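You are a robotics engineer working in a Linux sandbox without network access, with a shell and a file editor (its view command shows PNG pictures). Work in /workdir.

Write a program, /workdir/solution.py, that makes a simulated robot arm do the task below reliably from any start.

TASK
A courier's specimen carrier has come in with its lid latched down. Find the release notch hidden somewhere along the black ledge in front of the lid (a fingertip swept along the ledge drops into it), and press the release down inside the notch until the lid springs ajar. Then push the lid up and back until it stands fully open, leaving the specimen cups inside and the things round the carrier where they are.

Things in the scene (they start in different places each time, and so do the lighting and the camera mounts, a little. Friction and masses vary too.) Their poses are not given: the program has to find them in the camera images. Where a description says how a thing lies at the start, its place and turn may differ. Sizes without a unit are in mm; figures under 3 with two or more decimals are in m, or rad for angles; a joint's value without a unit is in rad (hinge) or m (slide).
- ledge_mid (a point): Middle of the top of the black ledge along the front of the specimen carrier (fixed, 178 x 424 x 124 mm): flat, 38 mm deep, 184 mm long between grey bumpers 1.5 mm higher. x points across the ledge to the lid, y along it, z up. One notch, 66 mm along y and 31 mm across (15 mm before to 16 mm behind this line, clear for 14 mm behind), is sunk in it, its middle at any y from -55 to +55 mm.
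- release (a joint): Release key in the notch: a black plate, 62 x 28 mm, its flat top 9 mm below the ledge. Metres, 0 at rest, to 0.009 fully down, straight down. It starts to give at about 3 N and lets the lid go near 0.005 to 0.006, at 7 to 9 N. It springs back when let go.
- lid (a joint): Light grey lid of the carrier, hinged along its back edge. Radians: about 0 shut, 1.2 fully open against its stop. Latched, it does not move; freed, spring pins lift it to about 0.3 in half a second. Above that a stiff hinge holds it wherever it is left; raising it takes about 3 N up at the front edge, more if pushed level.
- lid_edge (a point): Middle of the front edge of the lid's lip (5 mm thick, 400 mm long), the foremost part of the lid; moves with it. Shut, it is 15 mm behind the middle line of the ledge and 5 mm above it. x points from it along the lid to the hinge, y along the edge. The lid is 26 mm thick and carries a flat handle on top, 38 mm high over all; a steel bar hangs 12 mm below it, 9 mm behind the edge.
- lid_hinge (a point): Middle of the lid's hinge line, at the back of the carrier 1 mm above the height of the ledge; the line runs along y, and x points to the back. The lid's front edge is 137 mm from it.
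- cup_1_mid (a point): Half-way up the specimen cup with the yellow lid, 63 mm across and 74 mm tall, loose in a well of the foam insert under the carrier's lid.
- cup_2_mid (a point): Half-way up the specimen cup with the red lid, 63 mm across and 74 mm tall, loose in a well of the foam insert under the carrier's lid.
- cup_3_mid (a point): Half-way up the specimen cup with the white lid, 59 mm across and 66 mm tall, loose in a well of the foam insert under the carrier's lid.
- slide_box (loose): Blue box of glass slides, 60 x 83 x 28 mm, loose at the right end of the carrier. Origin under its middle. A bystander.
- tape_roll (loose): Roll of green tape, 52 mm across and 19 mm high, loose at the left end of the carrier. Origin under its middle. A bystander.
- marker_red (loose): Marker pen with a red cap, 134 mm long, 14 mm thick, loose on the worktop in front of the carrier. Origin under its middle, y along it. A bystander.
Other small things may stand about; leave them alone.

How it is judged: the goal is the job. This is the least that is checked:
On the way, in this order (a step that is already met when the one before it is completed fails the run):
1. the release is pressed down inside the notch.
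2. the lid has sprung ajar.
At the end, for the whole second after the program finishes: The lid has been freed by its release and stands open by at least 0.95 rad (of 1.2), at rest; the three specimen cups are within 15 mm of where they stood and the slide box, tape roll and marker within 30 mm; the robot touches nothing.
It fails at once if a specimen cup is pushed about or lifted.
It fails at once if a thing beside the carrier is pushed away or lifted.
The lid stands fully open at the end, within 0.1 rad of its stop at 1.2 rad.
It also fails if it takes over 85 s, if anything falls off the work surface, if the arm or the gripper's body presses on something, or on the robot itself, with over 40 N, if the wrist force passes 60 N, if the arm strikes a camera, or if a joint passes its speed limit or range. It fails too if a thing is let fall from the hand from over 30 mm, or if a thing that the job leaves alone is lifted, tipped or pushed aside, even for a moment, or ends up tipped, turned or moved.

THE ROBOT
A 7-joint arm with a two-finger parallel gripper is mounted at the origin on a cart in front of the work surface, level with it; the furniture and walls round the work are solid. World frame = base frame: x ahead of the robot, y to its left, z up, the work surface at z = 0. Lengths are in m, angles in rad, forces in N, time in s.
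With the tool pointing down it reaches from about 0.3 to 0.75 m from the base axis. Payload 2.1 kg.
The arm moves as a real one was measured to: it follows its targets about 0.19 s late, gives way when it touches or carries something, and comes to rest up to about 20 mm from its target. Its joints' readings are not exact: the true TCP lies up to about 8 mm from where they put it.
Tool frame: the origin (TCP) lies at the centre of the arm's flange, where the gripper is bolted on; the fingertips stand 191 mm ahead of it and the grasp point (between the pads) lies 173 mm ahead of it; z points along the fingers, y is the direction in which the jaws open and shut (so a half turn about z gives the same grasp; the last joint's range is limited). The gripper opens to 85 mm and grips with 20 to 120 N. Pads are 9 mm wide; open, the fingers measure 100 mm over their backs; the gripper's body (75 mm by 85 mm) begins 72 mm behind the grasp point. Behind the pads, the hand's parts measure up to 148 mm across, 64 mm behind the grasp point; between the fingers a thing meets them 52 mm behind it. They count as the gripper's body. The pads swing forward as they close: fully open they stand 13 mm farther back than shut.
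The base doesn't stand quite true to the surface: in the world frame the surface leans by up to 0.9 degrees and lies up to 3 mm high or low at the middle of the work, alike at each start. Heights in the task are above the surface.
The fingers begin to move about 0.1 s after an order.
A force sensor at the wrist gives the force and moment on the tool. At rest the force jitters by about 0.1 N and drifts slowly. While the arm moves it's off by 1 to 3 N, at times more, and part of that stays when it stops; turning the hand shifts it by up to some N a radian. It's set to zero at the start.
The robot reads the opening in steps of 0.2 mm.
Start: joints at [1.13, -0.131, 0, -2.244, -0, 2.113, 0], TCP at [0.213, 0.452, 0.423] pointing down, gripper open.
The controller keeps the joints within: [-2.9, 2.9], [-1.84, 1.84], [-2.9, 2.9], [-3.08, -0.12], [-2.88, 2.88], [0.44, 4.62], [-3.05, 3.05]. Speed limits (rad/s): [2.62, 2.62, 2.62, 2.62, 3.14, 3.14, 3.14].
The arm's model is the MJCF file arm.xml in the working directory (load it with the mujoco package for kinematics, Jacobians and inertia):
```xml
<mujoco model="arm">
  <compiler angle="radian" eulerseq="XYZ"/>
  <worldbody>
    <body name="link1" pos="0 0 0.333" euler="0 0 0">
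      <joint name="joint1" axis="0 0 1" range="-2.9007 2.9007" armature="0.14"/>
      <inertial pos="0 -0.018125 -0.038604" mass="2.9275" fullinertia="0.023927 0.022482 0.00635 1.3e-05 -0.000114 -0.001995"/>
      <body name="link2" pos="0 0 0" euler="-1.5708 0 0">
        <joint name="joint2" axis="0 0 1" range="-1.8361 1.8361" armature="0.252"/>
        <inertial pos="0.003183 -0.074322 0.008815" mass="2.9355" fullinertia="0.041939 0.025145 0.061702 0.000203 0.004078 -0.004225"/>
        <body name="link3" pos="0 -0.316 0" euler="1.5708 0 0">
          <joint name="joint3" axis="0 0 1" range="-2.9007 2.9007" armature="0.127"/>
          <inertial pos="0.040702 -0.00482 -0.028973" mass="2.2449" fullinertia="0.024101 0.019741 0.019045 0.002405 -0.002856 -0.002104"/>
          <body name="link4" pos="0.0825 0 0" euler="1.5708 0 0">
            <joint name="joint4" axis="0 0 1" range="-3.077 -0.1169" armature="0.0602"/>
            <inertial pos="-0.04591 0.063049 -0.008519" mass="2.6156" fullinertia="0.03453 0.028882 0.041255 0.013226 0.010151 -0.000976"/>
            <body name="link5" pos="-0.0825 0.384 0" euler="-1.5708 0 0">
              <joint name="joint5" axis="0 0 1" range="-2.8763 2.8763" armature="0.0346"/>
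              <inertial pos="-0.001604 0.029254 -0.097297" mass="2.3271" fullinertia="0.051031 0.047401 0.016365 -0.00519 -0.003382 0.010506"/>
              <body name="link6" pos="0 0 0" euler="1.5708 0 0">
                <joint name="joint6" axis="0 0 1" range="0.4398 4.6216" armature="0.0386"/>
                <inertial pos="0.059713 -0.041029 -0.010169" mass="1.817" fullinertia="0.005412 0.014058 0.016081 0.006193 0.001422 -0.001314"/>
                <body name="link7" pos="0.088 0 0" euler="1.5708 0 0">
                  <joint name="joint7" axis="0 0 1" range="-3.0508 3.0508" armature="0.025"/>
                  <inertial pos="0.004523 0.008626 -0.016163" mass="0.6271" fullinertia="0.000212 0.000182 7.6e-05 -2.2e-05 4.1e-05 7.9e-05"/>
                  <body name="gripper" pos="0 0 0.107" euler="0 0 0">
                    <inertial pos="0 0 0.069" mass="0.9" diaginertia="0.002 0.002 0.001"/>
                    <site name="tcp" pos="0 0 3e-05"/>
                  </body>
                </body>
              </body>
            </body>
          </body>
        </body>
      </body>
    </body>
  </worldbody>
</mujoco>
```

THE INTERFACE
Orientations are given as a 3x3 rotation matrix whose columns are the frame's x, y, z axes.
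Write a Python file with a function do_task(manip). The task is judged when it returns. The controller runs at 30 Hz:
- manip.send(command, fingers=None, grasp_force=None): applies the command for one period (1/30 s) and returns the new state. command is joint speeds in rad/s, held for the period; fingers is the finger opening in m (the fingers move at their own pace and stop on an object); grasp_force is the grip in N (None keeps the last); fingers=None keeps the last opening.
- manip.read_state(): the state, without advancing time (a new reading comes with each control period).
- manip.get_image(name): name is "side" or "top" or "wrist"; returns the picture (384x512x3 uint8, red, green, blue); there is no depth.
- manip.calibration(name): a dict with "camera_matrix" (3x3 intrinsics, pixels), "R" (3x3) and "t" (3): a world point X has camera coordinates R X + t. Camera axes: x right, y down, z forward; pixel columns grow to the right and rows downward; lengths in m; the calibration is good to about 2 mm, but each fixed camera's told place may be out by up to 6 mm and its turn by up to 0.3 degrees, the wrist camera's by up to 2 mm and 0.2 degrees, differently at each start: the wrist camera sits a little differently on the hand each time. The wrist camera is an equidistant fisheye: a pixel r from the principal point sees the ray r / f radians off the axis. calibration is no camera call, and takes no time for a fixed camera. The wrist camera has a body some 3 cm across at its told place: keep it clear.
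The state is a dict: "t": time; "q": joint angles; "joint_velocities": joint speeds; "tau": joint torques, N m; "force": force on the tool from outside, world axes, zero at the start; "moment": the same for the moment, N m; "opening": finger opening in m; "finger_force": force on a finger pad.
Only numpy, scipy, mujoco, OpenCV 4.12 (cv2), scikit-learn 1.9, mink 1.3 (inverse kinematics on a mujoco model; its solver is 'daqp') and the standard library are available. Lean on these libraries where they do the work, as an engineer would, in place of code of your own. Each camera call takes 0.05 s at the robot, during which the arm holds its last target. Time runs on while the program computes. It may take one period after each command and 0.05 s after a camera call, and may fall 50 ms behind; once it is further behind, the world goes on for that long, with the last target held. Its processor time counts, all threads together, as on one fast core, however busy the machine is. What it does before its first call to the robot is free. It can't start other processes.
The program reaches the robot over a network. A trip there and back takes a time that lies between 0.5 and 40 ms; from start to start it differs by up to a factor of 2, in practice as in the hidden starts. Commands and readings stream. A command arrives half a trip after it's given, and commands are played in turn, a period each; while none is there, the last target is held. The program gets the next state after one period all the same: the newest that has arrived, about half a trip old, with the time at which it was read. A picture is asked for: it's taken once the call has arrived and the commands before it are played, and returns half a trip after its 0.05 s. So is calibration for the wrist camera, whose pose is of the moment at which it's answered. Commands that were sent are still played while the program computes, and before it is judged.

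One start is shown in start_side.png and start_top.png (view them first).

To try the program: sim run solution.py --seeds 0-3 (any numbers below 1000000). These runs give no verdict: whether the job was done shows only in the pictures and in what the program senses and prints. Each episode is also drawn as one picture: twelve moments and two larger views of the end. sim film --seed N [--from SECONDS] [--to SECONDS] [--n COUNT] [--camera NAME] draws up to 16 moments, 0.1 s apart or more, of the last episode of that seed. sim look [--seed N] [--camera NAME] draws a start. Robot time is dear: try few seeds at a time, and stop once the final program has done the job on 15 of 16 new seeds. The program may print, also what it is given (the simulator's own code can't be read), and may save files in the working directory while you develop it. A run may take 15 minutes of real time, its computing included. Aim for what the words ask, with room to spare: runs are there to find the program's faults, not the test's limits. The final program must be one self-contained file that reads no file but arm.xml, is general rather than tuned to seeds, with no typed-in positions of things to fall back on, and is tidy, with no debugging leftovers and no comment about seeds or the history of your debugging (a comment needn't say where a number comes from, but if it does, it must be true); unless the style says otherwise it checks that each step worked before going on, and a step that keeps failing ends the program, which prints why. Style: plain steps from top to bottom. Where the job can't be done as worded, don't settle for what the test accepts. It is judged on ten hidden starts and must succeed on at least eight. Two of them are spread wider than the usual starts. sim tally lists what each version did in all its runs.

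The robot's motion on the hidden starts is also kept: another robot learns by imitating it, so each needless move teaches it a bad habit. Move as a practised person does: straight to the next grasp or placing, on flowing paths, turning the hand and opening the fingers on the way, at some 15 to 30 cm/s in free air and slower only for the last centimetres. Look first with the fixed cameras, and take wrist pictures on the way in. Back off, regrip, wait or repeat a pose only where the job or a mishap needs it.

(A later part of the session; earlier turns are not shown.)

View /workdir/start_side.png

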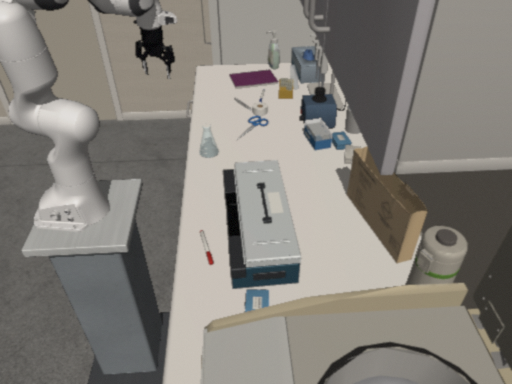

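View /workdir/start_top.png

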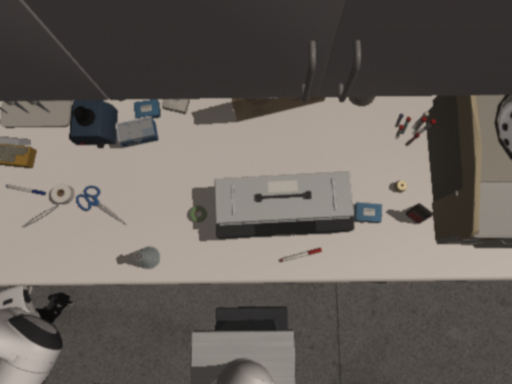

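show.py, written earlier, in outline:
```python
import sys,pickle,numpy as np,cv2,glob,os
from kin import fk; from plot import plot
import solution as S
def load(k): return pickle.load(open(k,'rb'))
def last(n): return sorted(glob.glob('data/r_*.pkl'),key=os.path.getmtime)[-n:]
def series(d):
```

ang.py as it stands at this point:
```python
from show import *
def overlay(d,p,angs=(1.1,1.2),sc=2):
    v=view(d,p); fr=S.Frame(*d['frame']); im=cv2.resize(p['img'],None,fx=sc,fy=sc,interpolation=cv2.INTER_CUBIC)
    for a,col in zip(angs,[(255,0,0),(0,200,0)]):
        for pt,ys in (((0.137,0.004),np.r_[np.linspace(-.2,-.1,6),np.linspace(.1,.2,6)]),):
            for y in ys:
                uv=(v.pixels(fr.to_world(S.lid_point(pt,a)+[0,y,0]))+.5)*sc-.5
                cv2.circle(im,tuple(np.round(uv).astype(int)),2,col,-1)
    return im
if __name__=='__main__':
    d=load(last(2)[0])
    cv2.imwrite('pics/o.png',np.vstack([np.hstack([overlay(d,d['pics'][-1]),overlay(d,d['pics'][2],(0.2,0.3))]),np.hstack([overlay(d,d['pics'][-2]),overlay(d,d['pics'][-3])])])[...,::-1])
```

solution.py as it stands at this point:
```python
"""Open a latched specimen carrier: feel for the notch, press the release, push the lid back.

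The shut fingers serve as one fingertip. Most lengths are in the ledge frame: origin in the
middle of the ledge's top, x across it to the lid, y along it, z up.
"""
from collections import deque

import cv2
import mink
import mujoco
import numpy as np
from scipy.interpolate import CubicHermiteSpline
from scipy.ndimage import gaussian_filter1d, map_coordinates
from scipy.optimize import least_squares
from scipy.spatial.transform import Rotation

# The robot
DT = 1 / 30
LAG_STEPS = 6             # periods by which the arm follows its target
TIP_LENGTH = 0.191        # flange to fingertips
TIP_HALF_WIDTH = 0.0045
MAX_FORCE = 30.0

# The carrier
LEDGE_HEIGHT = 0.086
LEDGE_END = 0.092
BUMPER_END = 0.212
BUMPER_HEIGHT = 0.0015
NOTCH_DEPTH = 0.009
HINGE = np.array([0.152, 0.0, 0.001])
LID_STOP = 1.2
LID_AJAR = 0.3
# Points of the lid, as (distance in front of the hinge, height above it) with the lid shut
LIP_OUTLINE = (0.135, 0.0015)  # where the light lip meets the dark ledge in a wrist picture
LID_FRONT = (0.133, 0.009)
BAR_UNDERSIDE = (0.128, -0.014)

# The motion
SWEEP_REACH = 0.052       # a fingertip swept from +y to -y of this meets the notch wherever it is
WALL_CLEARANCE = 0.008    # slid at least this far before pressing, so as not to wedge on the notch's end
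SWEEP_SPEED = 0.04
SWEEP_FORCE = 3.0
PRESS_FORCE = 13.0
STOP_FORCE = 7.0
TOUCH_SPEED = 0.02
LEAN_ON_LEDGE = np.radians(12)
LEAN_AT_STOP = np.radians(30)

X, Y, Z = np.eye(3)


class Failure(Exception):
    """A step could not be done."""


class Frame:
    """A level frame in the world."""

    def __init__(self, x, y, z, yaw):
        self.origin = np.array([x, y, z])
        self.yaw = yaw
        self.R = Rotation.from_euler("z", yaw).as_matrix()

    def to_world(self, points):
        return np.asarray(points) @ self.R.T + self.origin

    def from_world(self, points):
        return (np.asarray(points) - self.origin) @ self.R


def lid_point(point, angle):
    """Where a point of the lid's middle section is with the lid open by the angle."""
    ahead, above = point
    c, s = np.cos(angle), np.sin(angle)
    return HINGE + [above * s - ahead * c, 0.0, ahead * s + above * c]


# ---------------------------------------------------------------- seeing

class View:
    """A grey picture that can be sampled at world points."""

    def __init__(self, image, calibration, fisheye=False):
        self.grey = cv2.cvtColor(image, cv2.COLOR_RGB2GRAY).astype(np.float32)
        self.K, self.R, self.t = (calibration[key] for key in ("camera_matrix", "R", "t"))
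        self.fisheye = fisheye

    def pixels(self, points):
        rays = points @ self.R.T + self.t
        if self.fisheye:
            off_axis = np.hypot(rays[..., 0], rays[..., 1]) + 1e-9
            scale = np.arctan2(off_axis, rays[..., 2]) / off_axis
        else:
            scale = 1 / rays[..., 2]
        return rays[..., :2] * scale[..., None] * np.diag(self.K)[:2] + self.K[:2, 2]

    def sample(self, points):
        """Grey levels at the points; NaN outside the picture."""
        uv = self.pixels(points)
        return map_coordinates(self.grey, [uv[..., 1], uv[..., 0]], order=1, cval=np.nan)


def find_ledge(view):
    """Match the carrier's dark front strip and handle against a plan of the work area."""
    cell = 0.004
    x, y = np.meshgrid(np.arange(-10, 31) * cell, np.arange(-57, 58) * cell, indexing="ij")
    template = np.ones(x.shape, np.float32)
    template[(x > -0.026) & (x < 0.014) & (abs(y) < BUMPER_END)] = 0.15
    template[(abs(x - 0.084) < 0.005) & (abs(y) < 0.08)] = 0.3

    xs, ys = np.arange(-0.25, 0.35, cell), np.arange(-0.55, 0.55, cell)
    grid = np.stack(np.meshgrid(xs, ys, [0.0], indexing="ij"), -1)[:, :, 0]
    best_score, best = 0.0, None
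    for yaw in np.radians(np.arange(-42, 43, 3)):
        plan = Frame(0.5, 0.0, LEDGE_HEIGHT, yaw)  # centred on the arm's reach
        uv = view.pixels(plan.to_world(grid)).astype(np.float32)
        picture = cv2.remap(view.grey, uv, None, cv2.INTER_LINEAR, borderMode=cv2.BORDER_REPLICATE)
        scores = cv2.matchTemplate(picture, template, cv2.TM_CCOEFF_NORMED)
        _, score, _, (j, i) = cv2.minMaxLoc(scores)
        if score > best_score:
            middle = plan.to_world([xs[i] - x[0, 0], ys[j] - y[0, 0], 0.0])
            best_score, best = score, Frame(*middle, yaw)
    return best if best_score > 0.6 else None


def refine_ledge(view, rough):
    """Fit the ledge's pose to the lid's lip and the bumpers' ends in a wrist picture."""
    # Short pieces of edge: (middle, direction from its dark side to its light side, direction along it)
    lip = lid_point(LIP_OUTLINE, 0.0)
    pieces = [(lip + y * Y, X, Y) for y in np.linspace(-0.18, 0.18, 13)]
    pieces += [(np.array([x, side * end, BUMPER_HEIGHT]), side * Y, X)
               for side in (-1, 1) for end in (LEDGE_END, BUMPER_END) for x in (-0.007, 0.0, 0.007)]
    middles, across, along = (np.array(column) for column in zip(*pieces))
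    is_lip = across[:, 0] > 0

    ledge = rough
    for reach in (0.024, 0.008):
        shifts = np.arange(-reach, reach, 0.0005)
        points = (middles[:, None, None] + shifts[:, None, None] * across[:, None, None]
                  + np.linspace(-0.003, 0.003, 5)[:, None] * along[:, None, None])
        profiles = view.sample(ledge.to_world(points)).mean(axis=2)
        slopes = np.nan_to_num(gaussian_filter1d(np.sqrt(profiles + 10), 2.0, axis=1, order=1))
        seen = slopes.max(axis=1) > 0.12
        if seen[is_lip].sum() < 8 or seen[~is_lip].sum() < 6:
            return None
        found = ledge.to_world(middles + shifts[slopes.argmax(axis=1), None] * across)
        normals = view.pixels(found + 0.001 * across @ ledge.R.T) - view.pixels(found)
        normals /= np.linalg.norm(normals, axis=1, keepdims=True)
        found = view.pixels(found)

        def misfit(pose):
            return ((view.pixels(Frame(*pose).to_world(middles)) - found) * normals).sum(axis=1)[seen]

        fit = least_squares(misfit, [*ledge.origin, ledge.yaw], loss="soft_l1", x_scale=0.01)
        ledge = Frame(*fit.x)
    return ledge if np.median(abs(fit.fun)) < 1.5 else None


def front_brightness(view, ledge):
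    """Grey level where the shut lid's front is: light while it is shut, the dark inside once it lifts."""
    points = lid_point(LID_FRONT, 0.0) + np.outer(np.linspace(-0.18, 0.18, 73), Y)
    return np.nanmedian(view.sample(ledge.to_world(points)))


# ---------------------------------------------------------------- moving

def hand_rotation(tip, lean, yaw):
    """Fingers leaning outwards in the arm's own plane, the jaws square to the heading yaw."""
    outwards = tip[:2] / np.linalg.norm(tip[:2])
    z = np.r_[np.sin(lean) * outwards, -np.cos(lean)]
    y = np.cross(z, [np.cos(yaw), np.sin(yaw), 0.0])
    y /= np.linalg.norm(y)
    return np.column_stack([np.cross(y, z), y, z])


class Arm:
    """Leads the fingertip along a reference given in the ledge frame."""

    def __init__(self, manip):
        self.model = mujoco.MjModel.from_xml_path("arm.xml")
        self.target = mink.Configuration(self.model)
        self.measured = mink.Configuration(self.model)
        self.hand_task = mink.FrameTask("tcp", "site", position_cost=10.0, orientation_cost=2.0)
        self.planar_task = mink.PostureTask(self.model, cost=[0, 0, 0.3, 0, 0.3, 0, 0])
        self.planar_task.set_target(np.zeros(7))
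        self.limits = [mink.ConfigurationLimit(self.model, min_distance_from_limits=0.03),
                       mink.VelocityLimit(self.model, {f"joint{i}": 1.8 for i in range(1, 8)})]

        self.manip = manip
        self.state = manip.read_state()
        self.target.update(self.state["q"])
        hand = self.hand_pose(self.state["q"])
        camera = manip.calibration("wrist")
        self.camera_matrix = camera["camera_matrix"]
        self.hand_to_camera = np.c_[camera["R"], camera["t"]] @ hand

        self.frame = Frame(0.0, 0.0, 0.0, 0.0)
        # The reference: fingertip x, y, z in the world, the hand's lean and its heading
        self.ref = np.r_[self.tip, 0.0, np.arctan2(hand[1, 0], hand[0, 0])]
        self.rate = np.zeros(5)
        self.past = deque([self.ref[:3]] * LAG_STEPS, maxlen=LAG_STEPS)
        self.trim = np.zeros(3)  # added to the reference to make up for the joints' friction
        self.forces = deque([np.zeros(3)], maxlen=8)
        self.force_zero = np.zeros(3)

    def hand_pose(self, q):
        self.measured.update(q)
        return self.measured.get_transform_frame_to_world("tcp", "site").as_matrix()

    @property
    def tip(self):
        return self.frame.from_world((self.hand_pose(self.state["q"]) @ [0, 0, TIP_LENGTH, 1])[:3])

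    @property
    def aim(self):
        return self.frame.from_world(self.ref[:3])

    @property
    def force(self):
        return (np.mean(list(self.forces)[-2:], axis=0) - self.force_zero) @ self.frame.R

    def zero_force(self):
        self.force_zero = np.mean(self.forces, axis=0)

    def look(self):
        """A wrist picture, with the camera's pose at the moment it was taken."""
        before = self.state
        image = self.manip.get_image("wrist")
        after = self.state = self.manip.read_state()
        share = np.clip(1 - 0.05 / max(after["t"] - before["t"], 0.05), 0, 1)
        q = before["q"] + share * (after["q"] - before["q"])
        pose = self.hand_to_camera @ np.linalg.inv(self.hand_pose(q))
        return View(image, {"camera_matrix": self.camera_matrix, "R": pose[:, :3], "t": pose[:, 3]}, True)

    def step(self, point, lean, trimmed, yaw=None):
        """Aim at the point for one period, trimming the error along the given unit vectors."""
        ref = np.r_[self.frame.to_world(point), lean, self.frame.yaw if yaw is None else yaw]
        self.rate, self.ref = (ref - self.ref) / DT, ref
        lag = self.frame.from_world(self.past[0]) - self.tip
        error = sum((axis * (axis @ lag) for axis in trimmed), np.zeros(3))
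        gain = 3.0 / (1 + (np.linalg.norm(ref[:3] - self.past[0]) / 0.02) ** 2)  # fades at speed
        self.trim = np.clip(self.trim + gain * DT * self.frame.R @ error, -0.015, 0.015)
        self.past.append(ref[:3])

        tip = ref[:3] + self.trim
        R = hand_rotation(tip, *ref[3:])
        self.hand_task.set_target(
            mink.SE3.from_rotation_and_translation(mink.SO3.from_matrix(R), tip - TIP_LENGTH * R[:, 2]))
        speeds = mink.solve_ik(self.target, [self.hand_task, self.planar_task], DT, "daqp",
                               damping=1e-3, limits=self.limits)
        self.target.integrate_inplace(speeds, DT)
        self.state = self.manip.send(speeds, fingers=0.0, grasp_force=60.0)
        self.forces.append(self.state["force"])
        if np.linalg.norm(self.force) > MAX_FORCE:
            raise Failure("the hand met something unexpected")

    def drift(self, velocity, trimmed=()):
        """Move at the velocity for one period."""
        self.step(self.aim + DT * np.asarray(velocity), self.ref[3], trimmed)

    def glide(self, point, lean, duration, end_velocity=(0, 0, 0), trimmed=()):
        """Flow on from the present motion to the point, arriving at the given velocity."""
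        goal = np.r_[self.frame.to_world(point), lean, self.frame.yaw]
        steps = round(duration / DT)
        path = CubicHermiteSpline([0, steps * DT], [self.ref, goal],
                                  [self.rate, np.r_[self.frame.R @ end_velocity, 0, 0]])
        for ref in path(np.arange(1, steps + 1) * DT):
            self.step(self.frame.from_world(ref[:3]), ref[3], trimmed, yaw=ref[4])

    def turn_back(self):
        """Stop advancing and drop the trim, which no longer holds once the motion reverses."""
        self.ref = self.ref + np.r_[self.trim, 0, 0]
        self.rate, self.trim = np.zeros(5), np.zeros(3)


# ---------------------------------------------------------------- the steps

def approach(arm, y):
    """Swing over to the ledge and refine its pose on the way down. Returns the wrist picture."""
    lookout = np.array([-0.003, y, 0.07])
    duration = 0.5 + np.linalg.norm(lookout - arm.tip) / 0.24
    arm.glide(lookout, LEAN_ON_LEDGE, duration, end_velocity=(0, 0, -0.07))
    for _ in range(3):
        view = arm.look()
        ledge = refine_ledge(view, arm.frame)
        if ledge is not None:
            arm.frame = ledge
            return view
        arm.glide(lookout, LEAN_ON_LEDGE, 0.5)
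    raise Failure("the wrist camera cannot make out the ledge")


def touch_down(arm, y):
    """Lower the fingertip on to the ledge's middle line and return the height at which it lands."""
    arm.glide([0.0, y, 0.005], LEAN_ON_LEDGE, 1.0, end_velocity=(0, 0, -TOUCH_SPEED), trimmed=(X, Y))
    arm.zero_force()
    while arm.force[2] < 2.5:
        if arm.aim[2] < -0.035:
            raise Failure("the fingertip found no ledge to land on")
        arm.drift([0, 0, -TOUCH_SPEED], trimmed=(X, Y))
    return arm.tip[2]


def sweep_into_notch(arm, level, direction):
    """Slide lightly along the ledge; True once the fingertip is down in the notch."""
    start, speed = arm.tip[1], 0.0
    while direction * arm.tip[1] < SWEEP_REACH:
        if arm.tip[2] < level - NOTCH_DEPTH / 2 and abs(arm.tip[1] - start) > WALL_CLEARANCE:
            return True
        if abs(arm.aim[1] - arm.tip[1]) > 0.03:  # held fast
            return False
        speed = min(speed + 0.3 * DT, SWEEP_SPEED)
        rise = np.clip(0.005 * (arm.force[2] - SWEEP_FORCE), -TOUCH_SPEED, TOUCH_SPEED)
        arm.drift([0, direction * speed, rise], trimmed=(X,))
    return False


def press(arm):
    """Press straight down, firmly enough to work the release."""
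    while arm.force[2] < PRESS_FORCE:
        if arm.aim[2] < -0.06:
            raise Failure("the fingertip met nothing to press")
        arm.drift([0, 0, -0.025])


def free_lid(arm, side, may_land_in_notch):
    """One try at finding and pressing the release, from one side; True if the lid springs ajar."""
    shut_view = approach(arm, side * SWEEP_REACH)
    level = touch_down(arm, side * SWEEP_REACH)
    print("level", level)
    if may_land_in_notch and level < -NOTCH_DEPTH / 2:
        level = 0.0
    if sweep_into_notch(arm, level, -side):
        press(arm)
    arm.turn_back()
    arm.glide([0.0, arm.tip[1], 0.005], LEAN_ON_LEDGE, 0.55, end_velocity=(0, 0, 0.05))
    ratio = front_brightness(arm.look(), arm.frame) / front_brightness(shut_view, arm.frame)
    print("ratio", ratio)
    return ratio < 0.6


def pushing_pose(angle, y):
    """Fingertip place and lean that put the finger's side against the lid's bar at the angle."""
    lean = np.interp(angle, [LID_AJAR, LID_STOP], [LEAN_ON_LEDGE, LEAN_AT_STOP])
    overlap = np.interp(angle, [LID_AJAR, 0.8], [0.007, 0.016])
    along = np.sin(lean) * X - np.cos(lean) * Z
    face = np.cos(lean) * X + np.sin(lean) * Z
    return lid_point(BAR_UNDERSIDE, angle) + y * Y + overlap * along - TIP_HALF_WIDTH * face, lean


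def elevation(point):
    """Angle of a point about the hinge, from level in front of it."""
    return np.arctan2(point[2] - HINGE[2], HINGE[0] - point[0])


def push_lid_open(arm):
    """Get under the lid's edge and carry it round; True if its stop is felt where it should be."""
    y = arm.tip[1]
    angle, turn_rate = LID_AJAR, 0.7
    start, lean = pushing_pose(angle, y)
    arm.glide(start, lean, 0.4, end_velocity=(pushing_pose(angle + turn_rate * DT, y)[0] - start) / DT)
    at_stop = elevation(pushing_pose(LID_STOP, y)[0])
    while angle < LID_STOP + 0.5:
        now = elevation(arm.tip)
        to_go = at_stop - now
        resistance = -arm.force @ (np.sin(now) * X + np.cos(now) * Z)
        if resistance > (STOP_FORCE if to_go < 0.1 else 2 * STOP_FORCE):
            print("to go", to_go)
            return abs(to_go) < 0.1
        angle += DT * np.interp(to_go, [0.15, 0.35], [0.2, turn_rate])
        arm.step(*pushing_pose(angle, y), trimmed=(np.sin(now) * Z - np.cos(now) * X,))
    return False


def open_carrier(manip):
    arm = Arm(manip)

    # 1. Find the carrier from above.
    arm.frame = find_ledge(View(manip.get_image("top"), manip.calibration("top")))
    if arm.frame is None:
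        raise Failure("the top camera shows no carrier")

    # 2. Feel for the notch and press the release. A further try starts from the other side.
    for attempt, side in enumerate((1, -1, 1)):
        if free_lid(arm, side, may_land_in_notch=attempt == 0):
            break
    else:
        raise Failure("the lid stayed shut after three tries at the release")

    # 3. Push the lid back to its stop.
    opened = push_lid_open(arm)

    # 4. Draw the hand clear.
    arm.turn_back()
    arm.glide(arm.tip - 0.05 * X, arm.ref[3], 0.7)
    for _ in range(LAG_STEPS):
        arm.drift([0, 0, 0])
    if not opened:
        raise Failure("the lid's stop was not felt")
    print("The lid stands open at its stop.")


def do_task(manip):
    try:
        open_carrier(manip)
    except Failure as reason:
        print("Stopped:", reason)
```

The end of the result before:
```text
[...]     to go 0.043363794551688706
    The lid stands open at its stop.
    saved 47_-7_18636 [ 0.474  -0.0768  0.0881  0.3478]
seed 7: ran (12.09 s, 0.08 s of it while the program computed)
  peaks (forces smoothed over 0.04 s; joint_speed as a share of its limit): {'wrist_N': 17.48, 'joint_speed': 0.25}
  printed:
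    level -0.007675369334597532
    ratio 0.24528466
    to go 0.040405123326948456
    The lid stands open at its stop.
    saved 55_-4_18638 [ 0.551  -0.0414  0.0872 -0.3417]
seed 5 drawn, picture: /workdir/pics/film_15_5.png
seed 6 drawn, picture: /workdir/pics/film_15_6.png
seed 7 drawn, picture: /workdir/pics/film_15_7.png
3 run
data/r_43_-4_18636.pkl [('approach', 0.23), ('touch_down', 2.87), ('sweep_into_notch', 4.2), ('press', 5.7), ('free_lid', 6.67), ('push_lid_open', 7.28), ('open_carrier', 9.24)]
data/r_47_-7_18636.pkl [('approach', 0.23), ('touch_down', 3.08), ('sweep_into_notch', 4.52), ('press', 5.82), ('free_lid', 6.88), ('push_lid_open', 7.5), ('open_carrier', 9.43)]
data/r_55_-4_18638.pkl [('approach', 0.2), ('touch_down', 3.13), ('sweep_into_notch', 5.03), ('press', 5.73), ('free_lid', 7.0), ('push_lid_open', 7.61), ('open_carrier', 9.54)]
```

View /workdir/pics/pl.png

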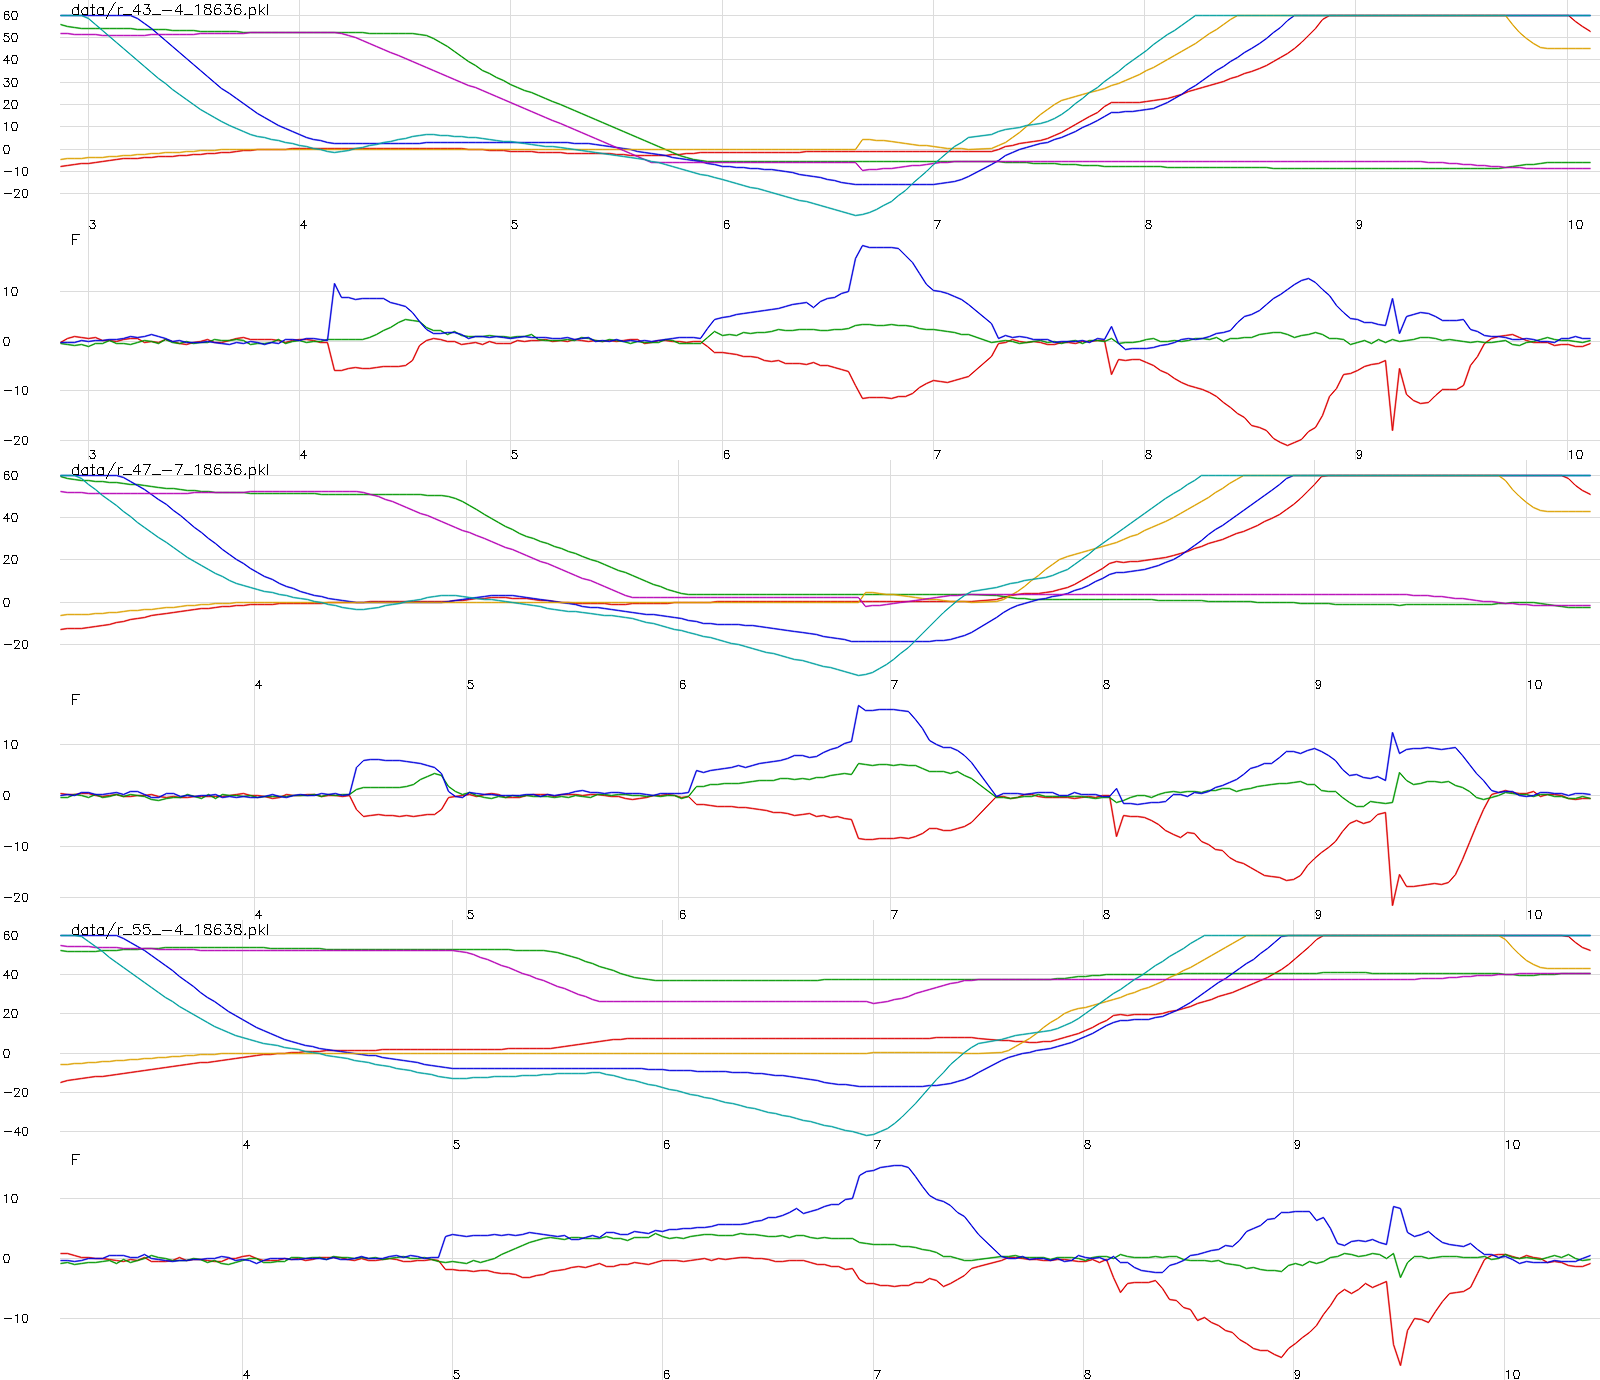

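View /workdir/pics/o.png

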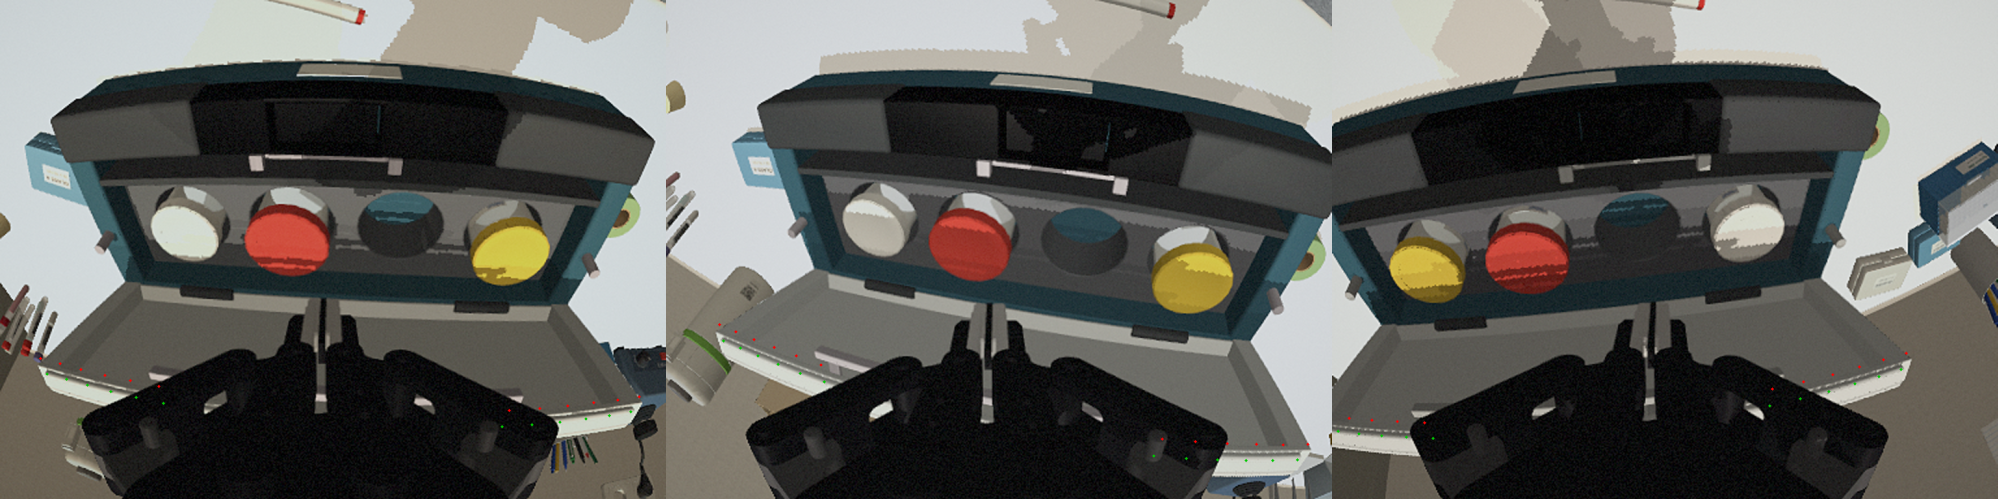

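```bash
cd /workdir; cat > polar.py <<'E'
from show import *
pans=[]
for k in last(int(sys.argv[1])):
    d=load(k); t,P,C,F,T,ph=series(d); i=ph.index('push_lid_open')
    def pol(P): return np.hypot(152-P[:,0],P[:,2]-1),np.arctan2(P[:,2]-1,152-P[:,0])
    r,a=pol(P); rc,ac=pol(C+T)
    Ft=-(F[:,0]*np.sin(a)+F[:,2]*np.cos(a)); Fr=F[:,2]*np.sin(a)-F[:,0]*np.cos(a)
    pans+=[(k+' r,rc,100a,100ac',t[i:],np.c_[r,rc,a*100,ac*100][i:]),('Ft Fr',t[i:],np.c_[Ft,Fr][i:])]
plot(pans,'pics/pl2.png',H=250,W=1100)
E
python polar.py 3
cat > lidang.py <<'E'
from show import *
# unroll the final wrist picture on the cylinder swept by the lip: rows = lid angle, columns = y
out=[]
for k in last(int(sys.argv[1])):
    d=load(k); fr=S.Frame(*d['frame']); p=d['pics'][-1]; v=view(d,p)
    A=np.arange(1.0,1.4,0.0025); ys=np.arange(.22,-.22,-.0008)
    pts=np.array([S.lid_point((0.136,0.004),a) for a in A])[:,None]+ys[None,:,None]*S.Y
    im=cv2.remap(p['img'],v.pixels(fr.to_world(pts)).astype(np.float32),None,cv2.INTER_CUBIC)
    for a,c in ((1.1,(255,0,0)),(1.2,(0,220,0))):
        for x in range(0,550,24): cv2.line(im,(x,round((a-1)/.0025)),(x+6,round((a-1)/.0025)),c)
    cv2.putText(im,k[7:-4],(200,150),0,.5,(255,255,0)); out.append(im)
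while len(out)%3: out.append(out[0]*0)
cv2.imwrite('pics/o.png',np.vstack([np.hstack(out[i:i+3]) for i in range(0,len(out),3)])[...,::-1])
E
python lidang.py 5
```

View /workdir/pics/pl2.png

View /workdir/pics/o.png

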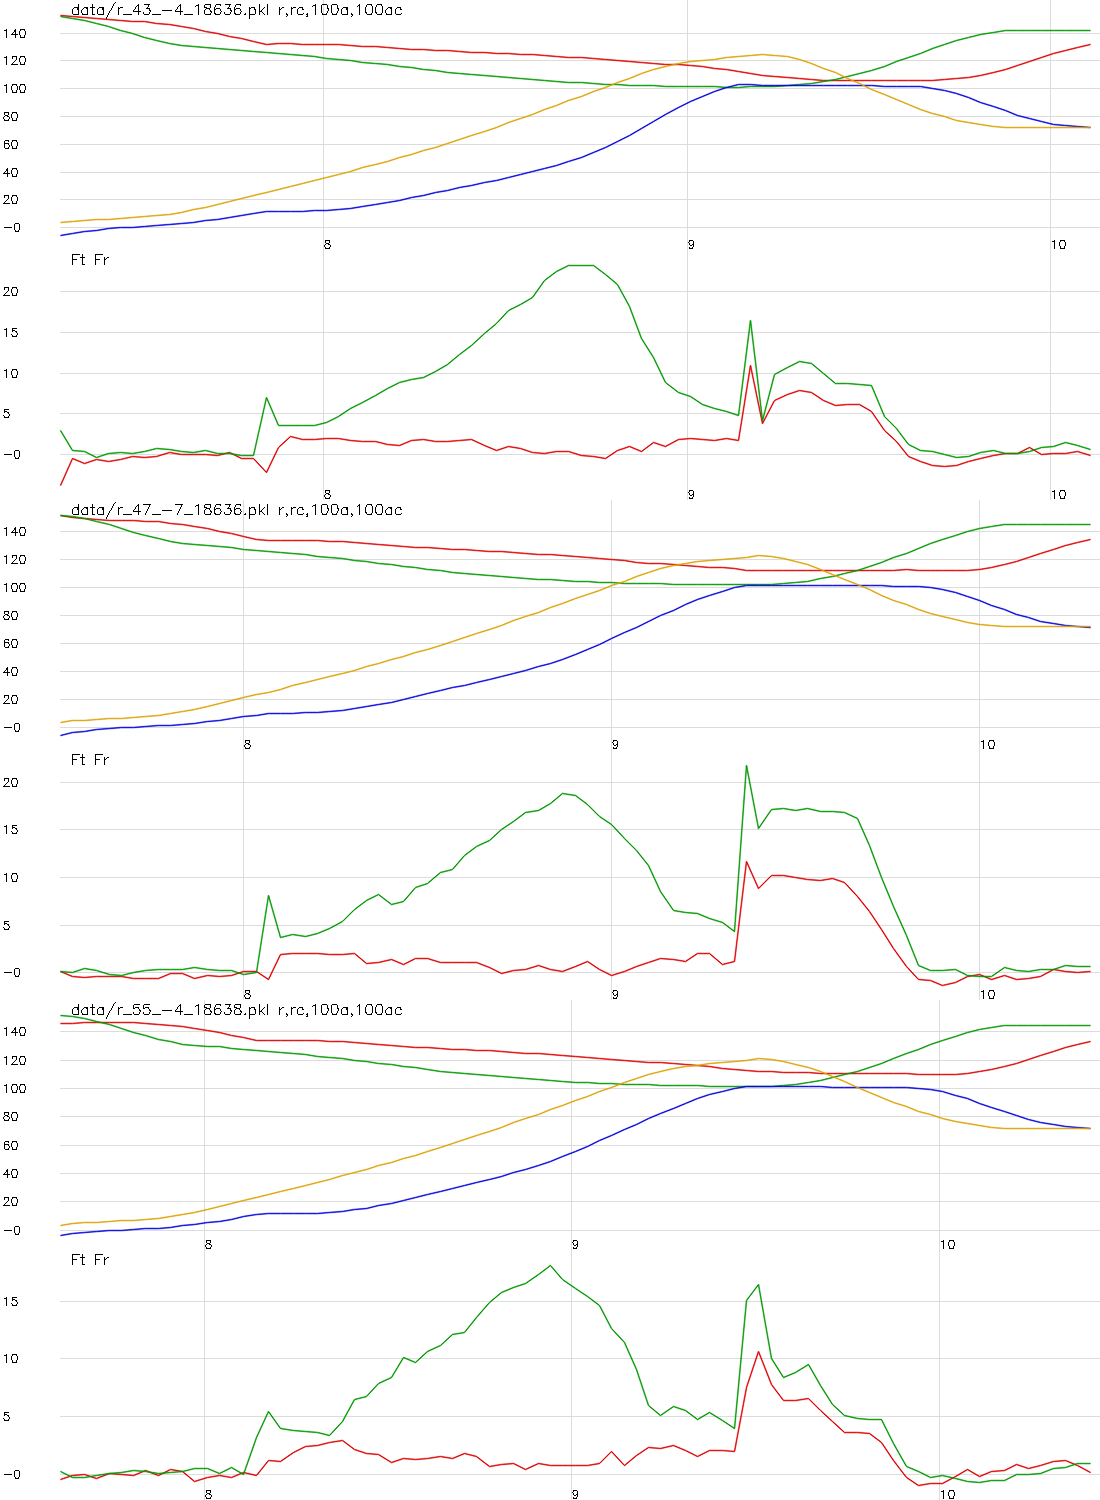

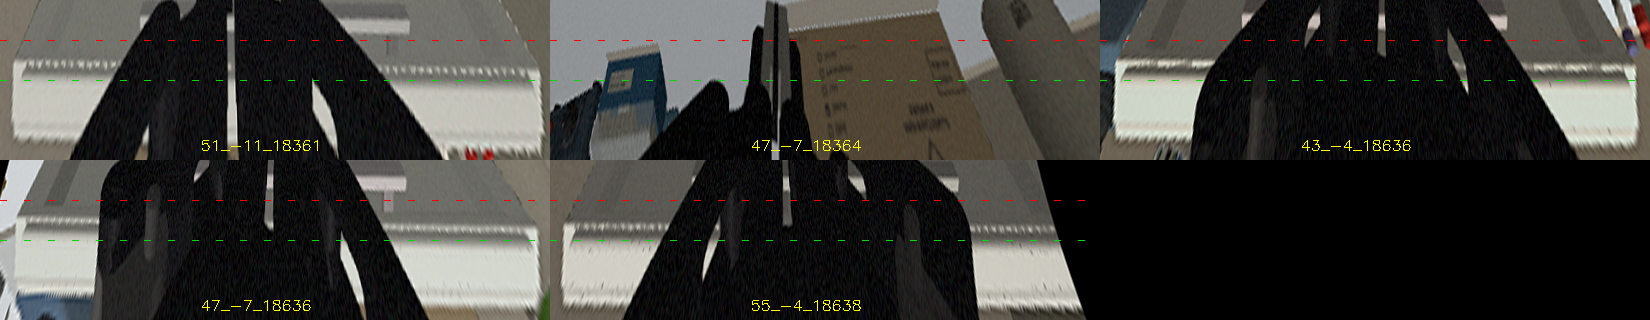

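```bash
cd /workdir; python - <<'E'
s=open('solution.py').read()
def rep(a,b):
    global s
    assert s.count(a)==1,a
    s=s.replace(a,b)
rep('BAR_UNDERSIDE = (0.128, -0.014)','BAR_UNDERSIDE = (0.128, -0.017)')
rep('''TOUCH_SPEED = 0.02
''','''TOUCH_SPEED = 0.02
GIVE = 0.006              # m/s per N by which the aim yields to a force
''')
rep("arm.glide([0.0, y, 0.005], LEAN_ON_LEDGE, 1.0,","arm.glide([-0.001, y, 0.006], LEAN_ON_LEDGE, 1.0,")
rep('''    start, speed = arm.tip[1], 0.0
''','''    start, speed = arm.tip, 0.0
''')
rep("abs(arm.tip[1] - start) >","abs(arm.tip[1] - start[1]) >")
rep('''        rise = np.clip(0.005 * (arm.force[2] - SWEEP_FORCE), -TOUCH_SPEED, TOUCH_SPEED)
        arm.drift([0, direction * speed, rise], trimmed=(X,))
''','''        headroom = start[2] - 0.003 - arm.aim[2]  # aiming below the surface keeps the fingertip on it
        rise = np.clip(min(GIVE * (arm.force[2] - SWEEP_FORCE), headroom / DT), -TOUCH_SPEED, TOUCH_SPEED)
        back = GIVE * arm.force[0] - 3.0 * (arm.tip[0] + 0.001)
        arm.drift([back, direction * speed, rise])
''')
rep("arm.drift([0, 0, -0.025])","arm.drift([*GIVE * arm.force[:2], -0.035])")
rep("[0.007, 0.016]","[0.003, 0.012]")
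rep("overlap = np.interp(angle, [LID_AJAR, 0.8]","overlap = np.interp(angle, [LID_AJAR, LID_STOP]")
rep("LID_AJAR, 0.7\n","LID_AJAR, 0.6\n")
rep("    arm.glide(start, lean, 0.4, end_velocity=(pushing_pose(angle + turn_rate * DT, y)[0] - start) / DT)\n",
"    velocity = (pushing_pose(angle + turn_rate * DT, y)[0] - start) / DT\n    arm.glide(start, lean, 0.45, end_velocity=velocity, trimmed=(Z,))\n")
rep("np.interp(to_go, [0.15, 0.35], [0.2, turn_rate])","np.interp(angle, [0.95, 1.12], [turn_rate, 0.2])")
rep("trimmed=(np.sin(now) * Z - np.cos(now) * X,))","trimmed=(X, Z))")
open('solution.py','w').write(s)
E
cat solution.py rec_tail.py > dev.py; sim run dev.py --seeds 1,2,4; python show.py 3 z; python polar.py 3;  python lidang.py 3
```

View /workdir/pics/pl.png

View /workdir/pics/pl2.png

View /workdir/pics/o.png

```text
seed 1: ran (12.34 s, 0.11 s of it while the program computed)
  peaks (forces smoothed over 0.04 s; joint_speed as a share of its limit): {'wrist_N': 17.96, 'joint_speed': 0.22}
  printed:
    level 0.0023726162672709356
    ratio 0.31399435
    to go -0.002058925915989107
    The lid stands open at its stop.
    saved 52_11_18785 [0.5217 0.1117 0.087  0.009 ]
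seed 2: ran (12.31 s, 0.1 s of it while the program computed)
  peaks (forces smoothed over 0.04 s; joint_speed as a share of its limit): {'wrist_N': 20.04, 'joint_speed': 0.26}
  printed:
    level 0.0007030378678527792
    ratio 0.25518504
    to go -0.005376945280209489
    The lid stands open at its stop.
    saved 51_-8_18786 [ 0.5158 -0.09    0.0868 -0.1919]
seed 4: ran (22.7 s, 0.1 s of it while the program computed)
  peaks (forces smoothed over 0.04 s; joint_speed as a share of its limit): {'wrist_N': 16.62, 'joint_speed': 0.24}
  printed:
    level 0.003104725519236101
    ratio 1.0670828
    level 0.0032314029671322575
    ratio 1.2598598
    level 0.0031128530548321515
    ratio 0.29164666
    to go -0.015237860696417416
    The lid stands open at its stop.
    saved 45_5_18802 [0.4536 0.0599 0.0854 0.012 ]
seed 1 drawn, picture: /workdir/pics/film_18_1.png
seed 2 drawn, picture: /workdir/pics/film_18_2.png
seed 4 drawn, picture: /workdir/pics/film_18_4.png
3 run
data/r_52_11_18785.pkl [('approach', 0.23), ('touch_down', 2.55), ('sweep_into_notch', 3.92), ('press', 5.35), ('free_lid', 6.38), ('push_lid_open', 7.0), ('open_carrier', 9.77)]
data/r_51_-8_18786.pkl [('approach', 0.23), ('touch_down', 3.23), ('sweep_into_notch', 4.7), ('press', 5.43), ('free_lid', 6.33), ('push_lid_open', 6.94), ('open_carrier', 9.74)]
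data/r_45_5_18802.pkl [('approach', 0.23), ('touch_down', 2.55), ('sweep_into_notch', 3.88), ('press', 5.45), ('free_lid', 6.35), ('approach', 6.96), ('touch_down', 7.91), ('sweep_into_notch', 9.21), ('press', 10.57), ('free_lid', 11.24), ('approach', 11.86), ('touch_down', 12.83), ('sweep_into_notch', 14.17), ('press', 15.9), ('free_lid', 16.73), ('push_lid_open', 17.35), ('open_carrier', 20.12)]
```

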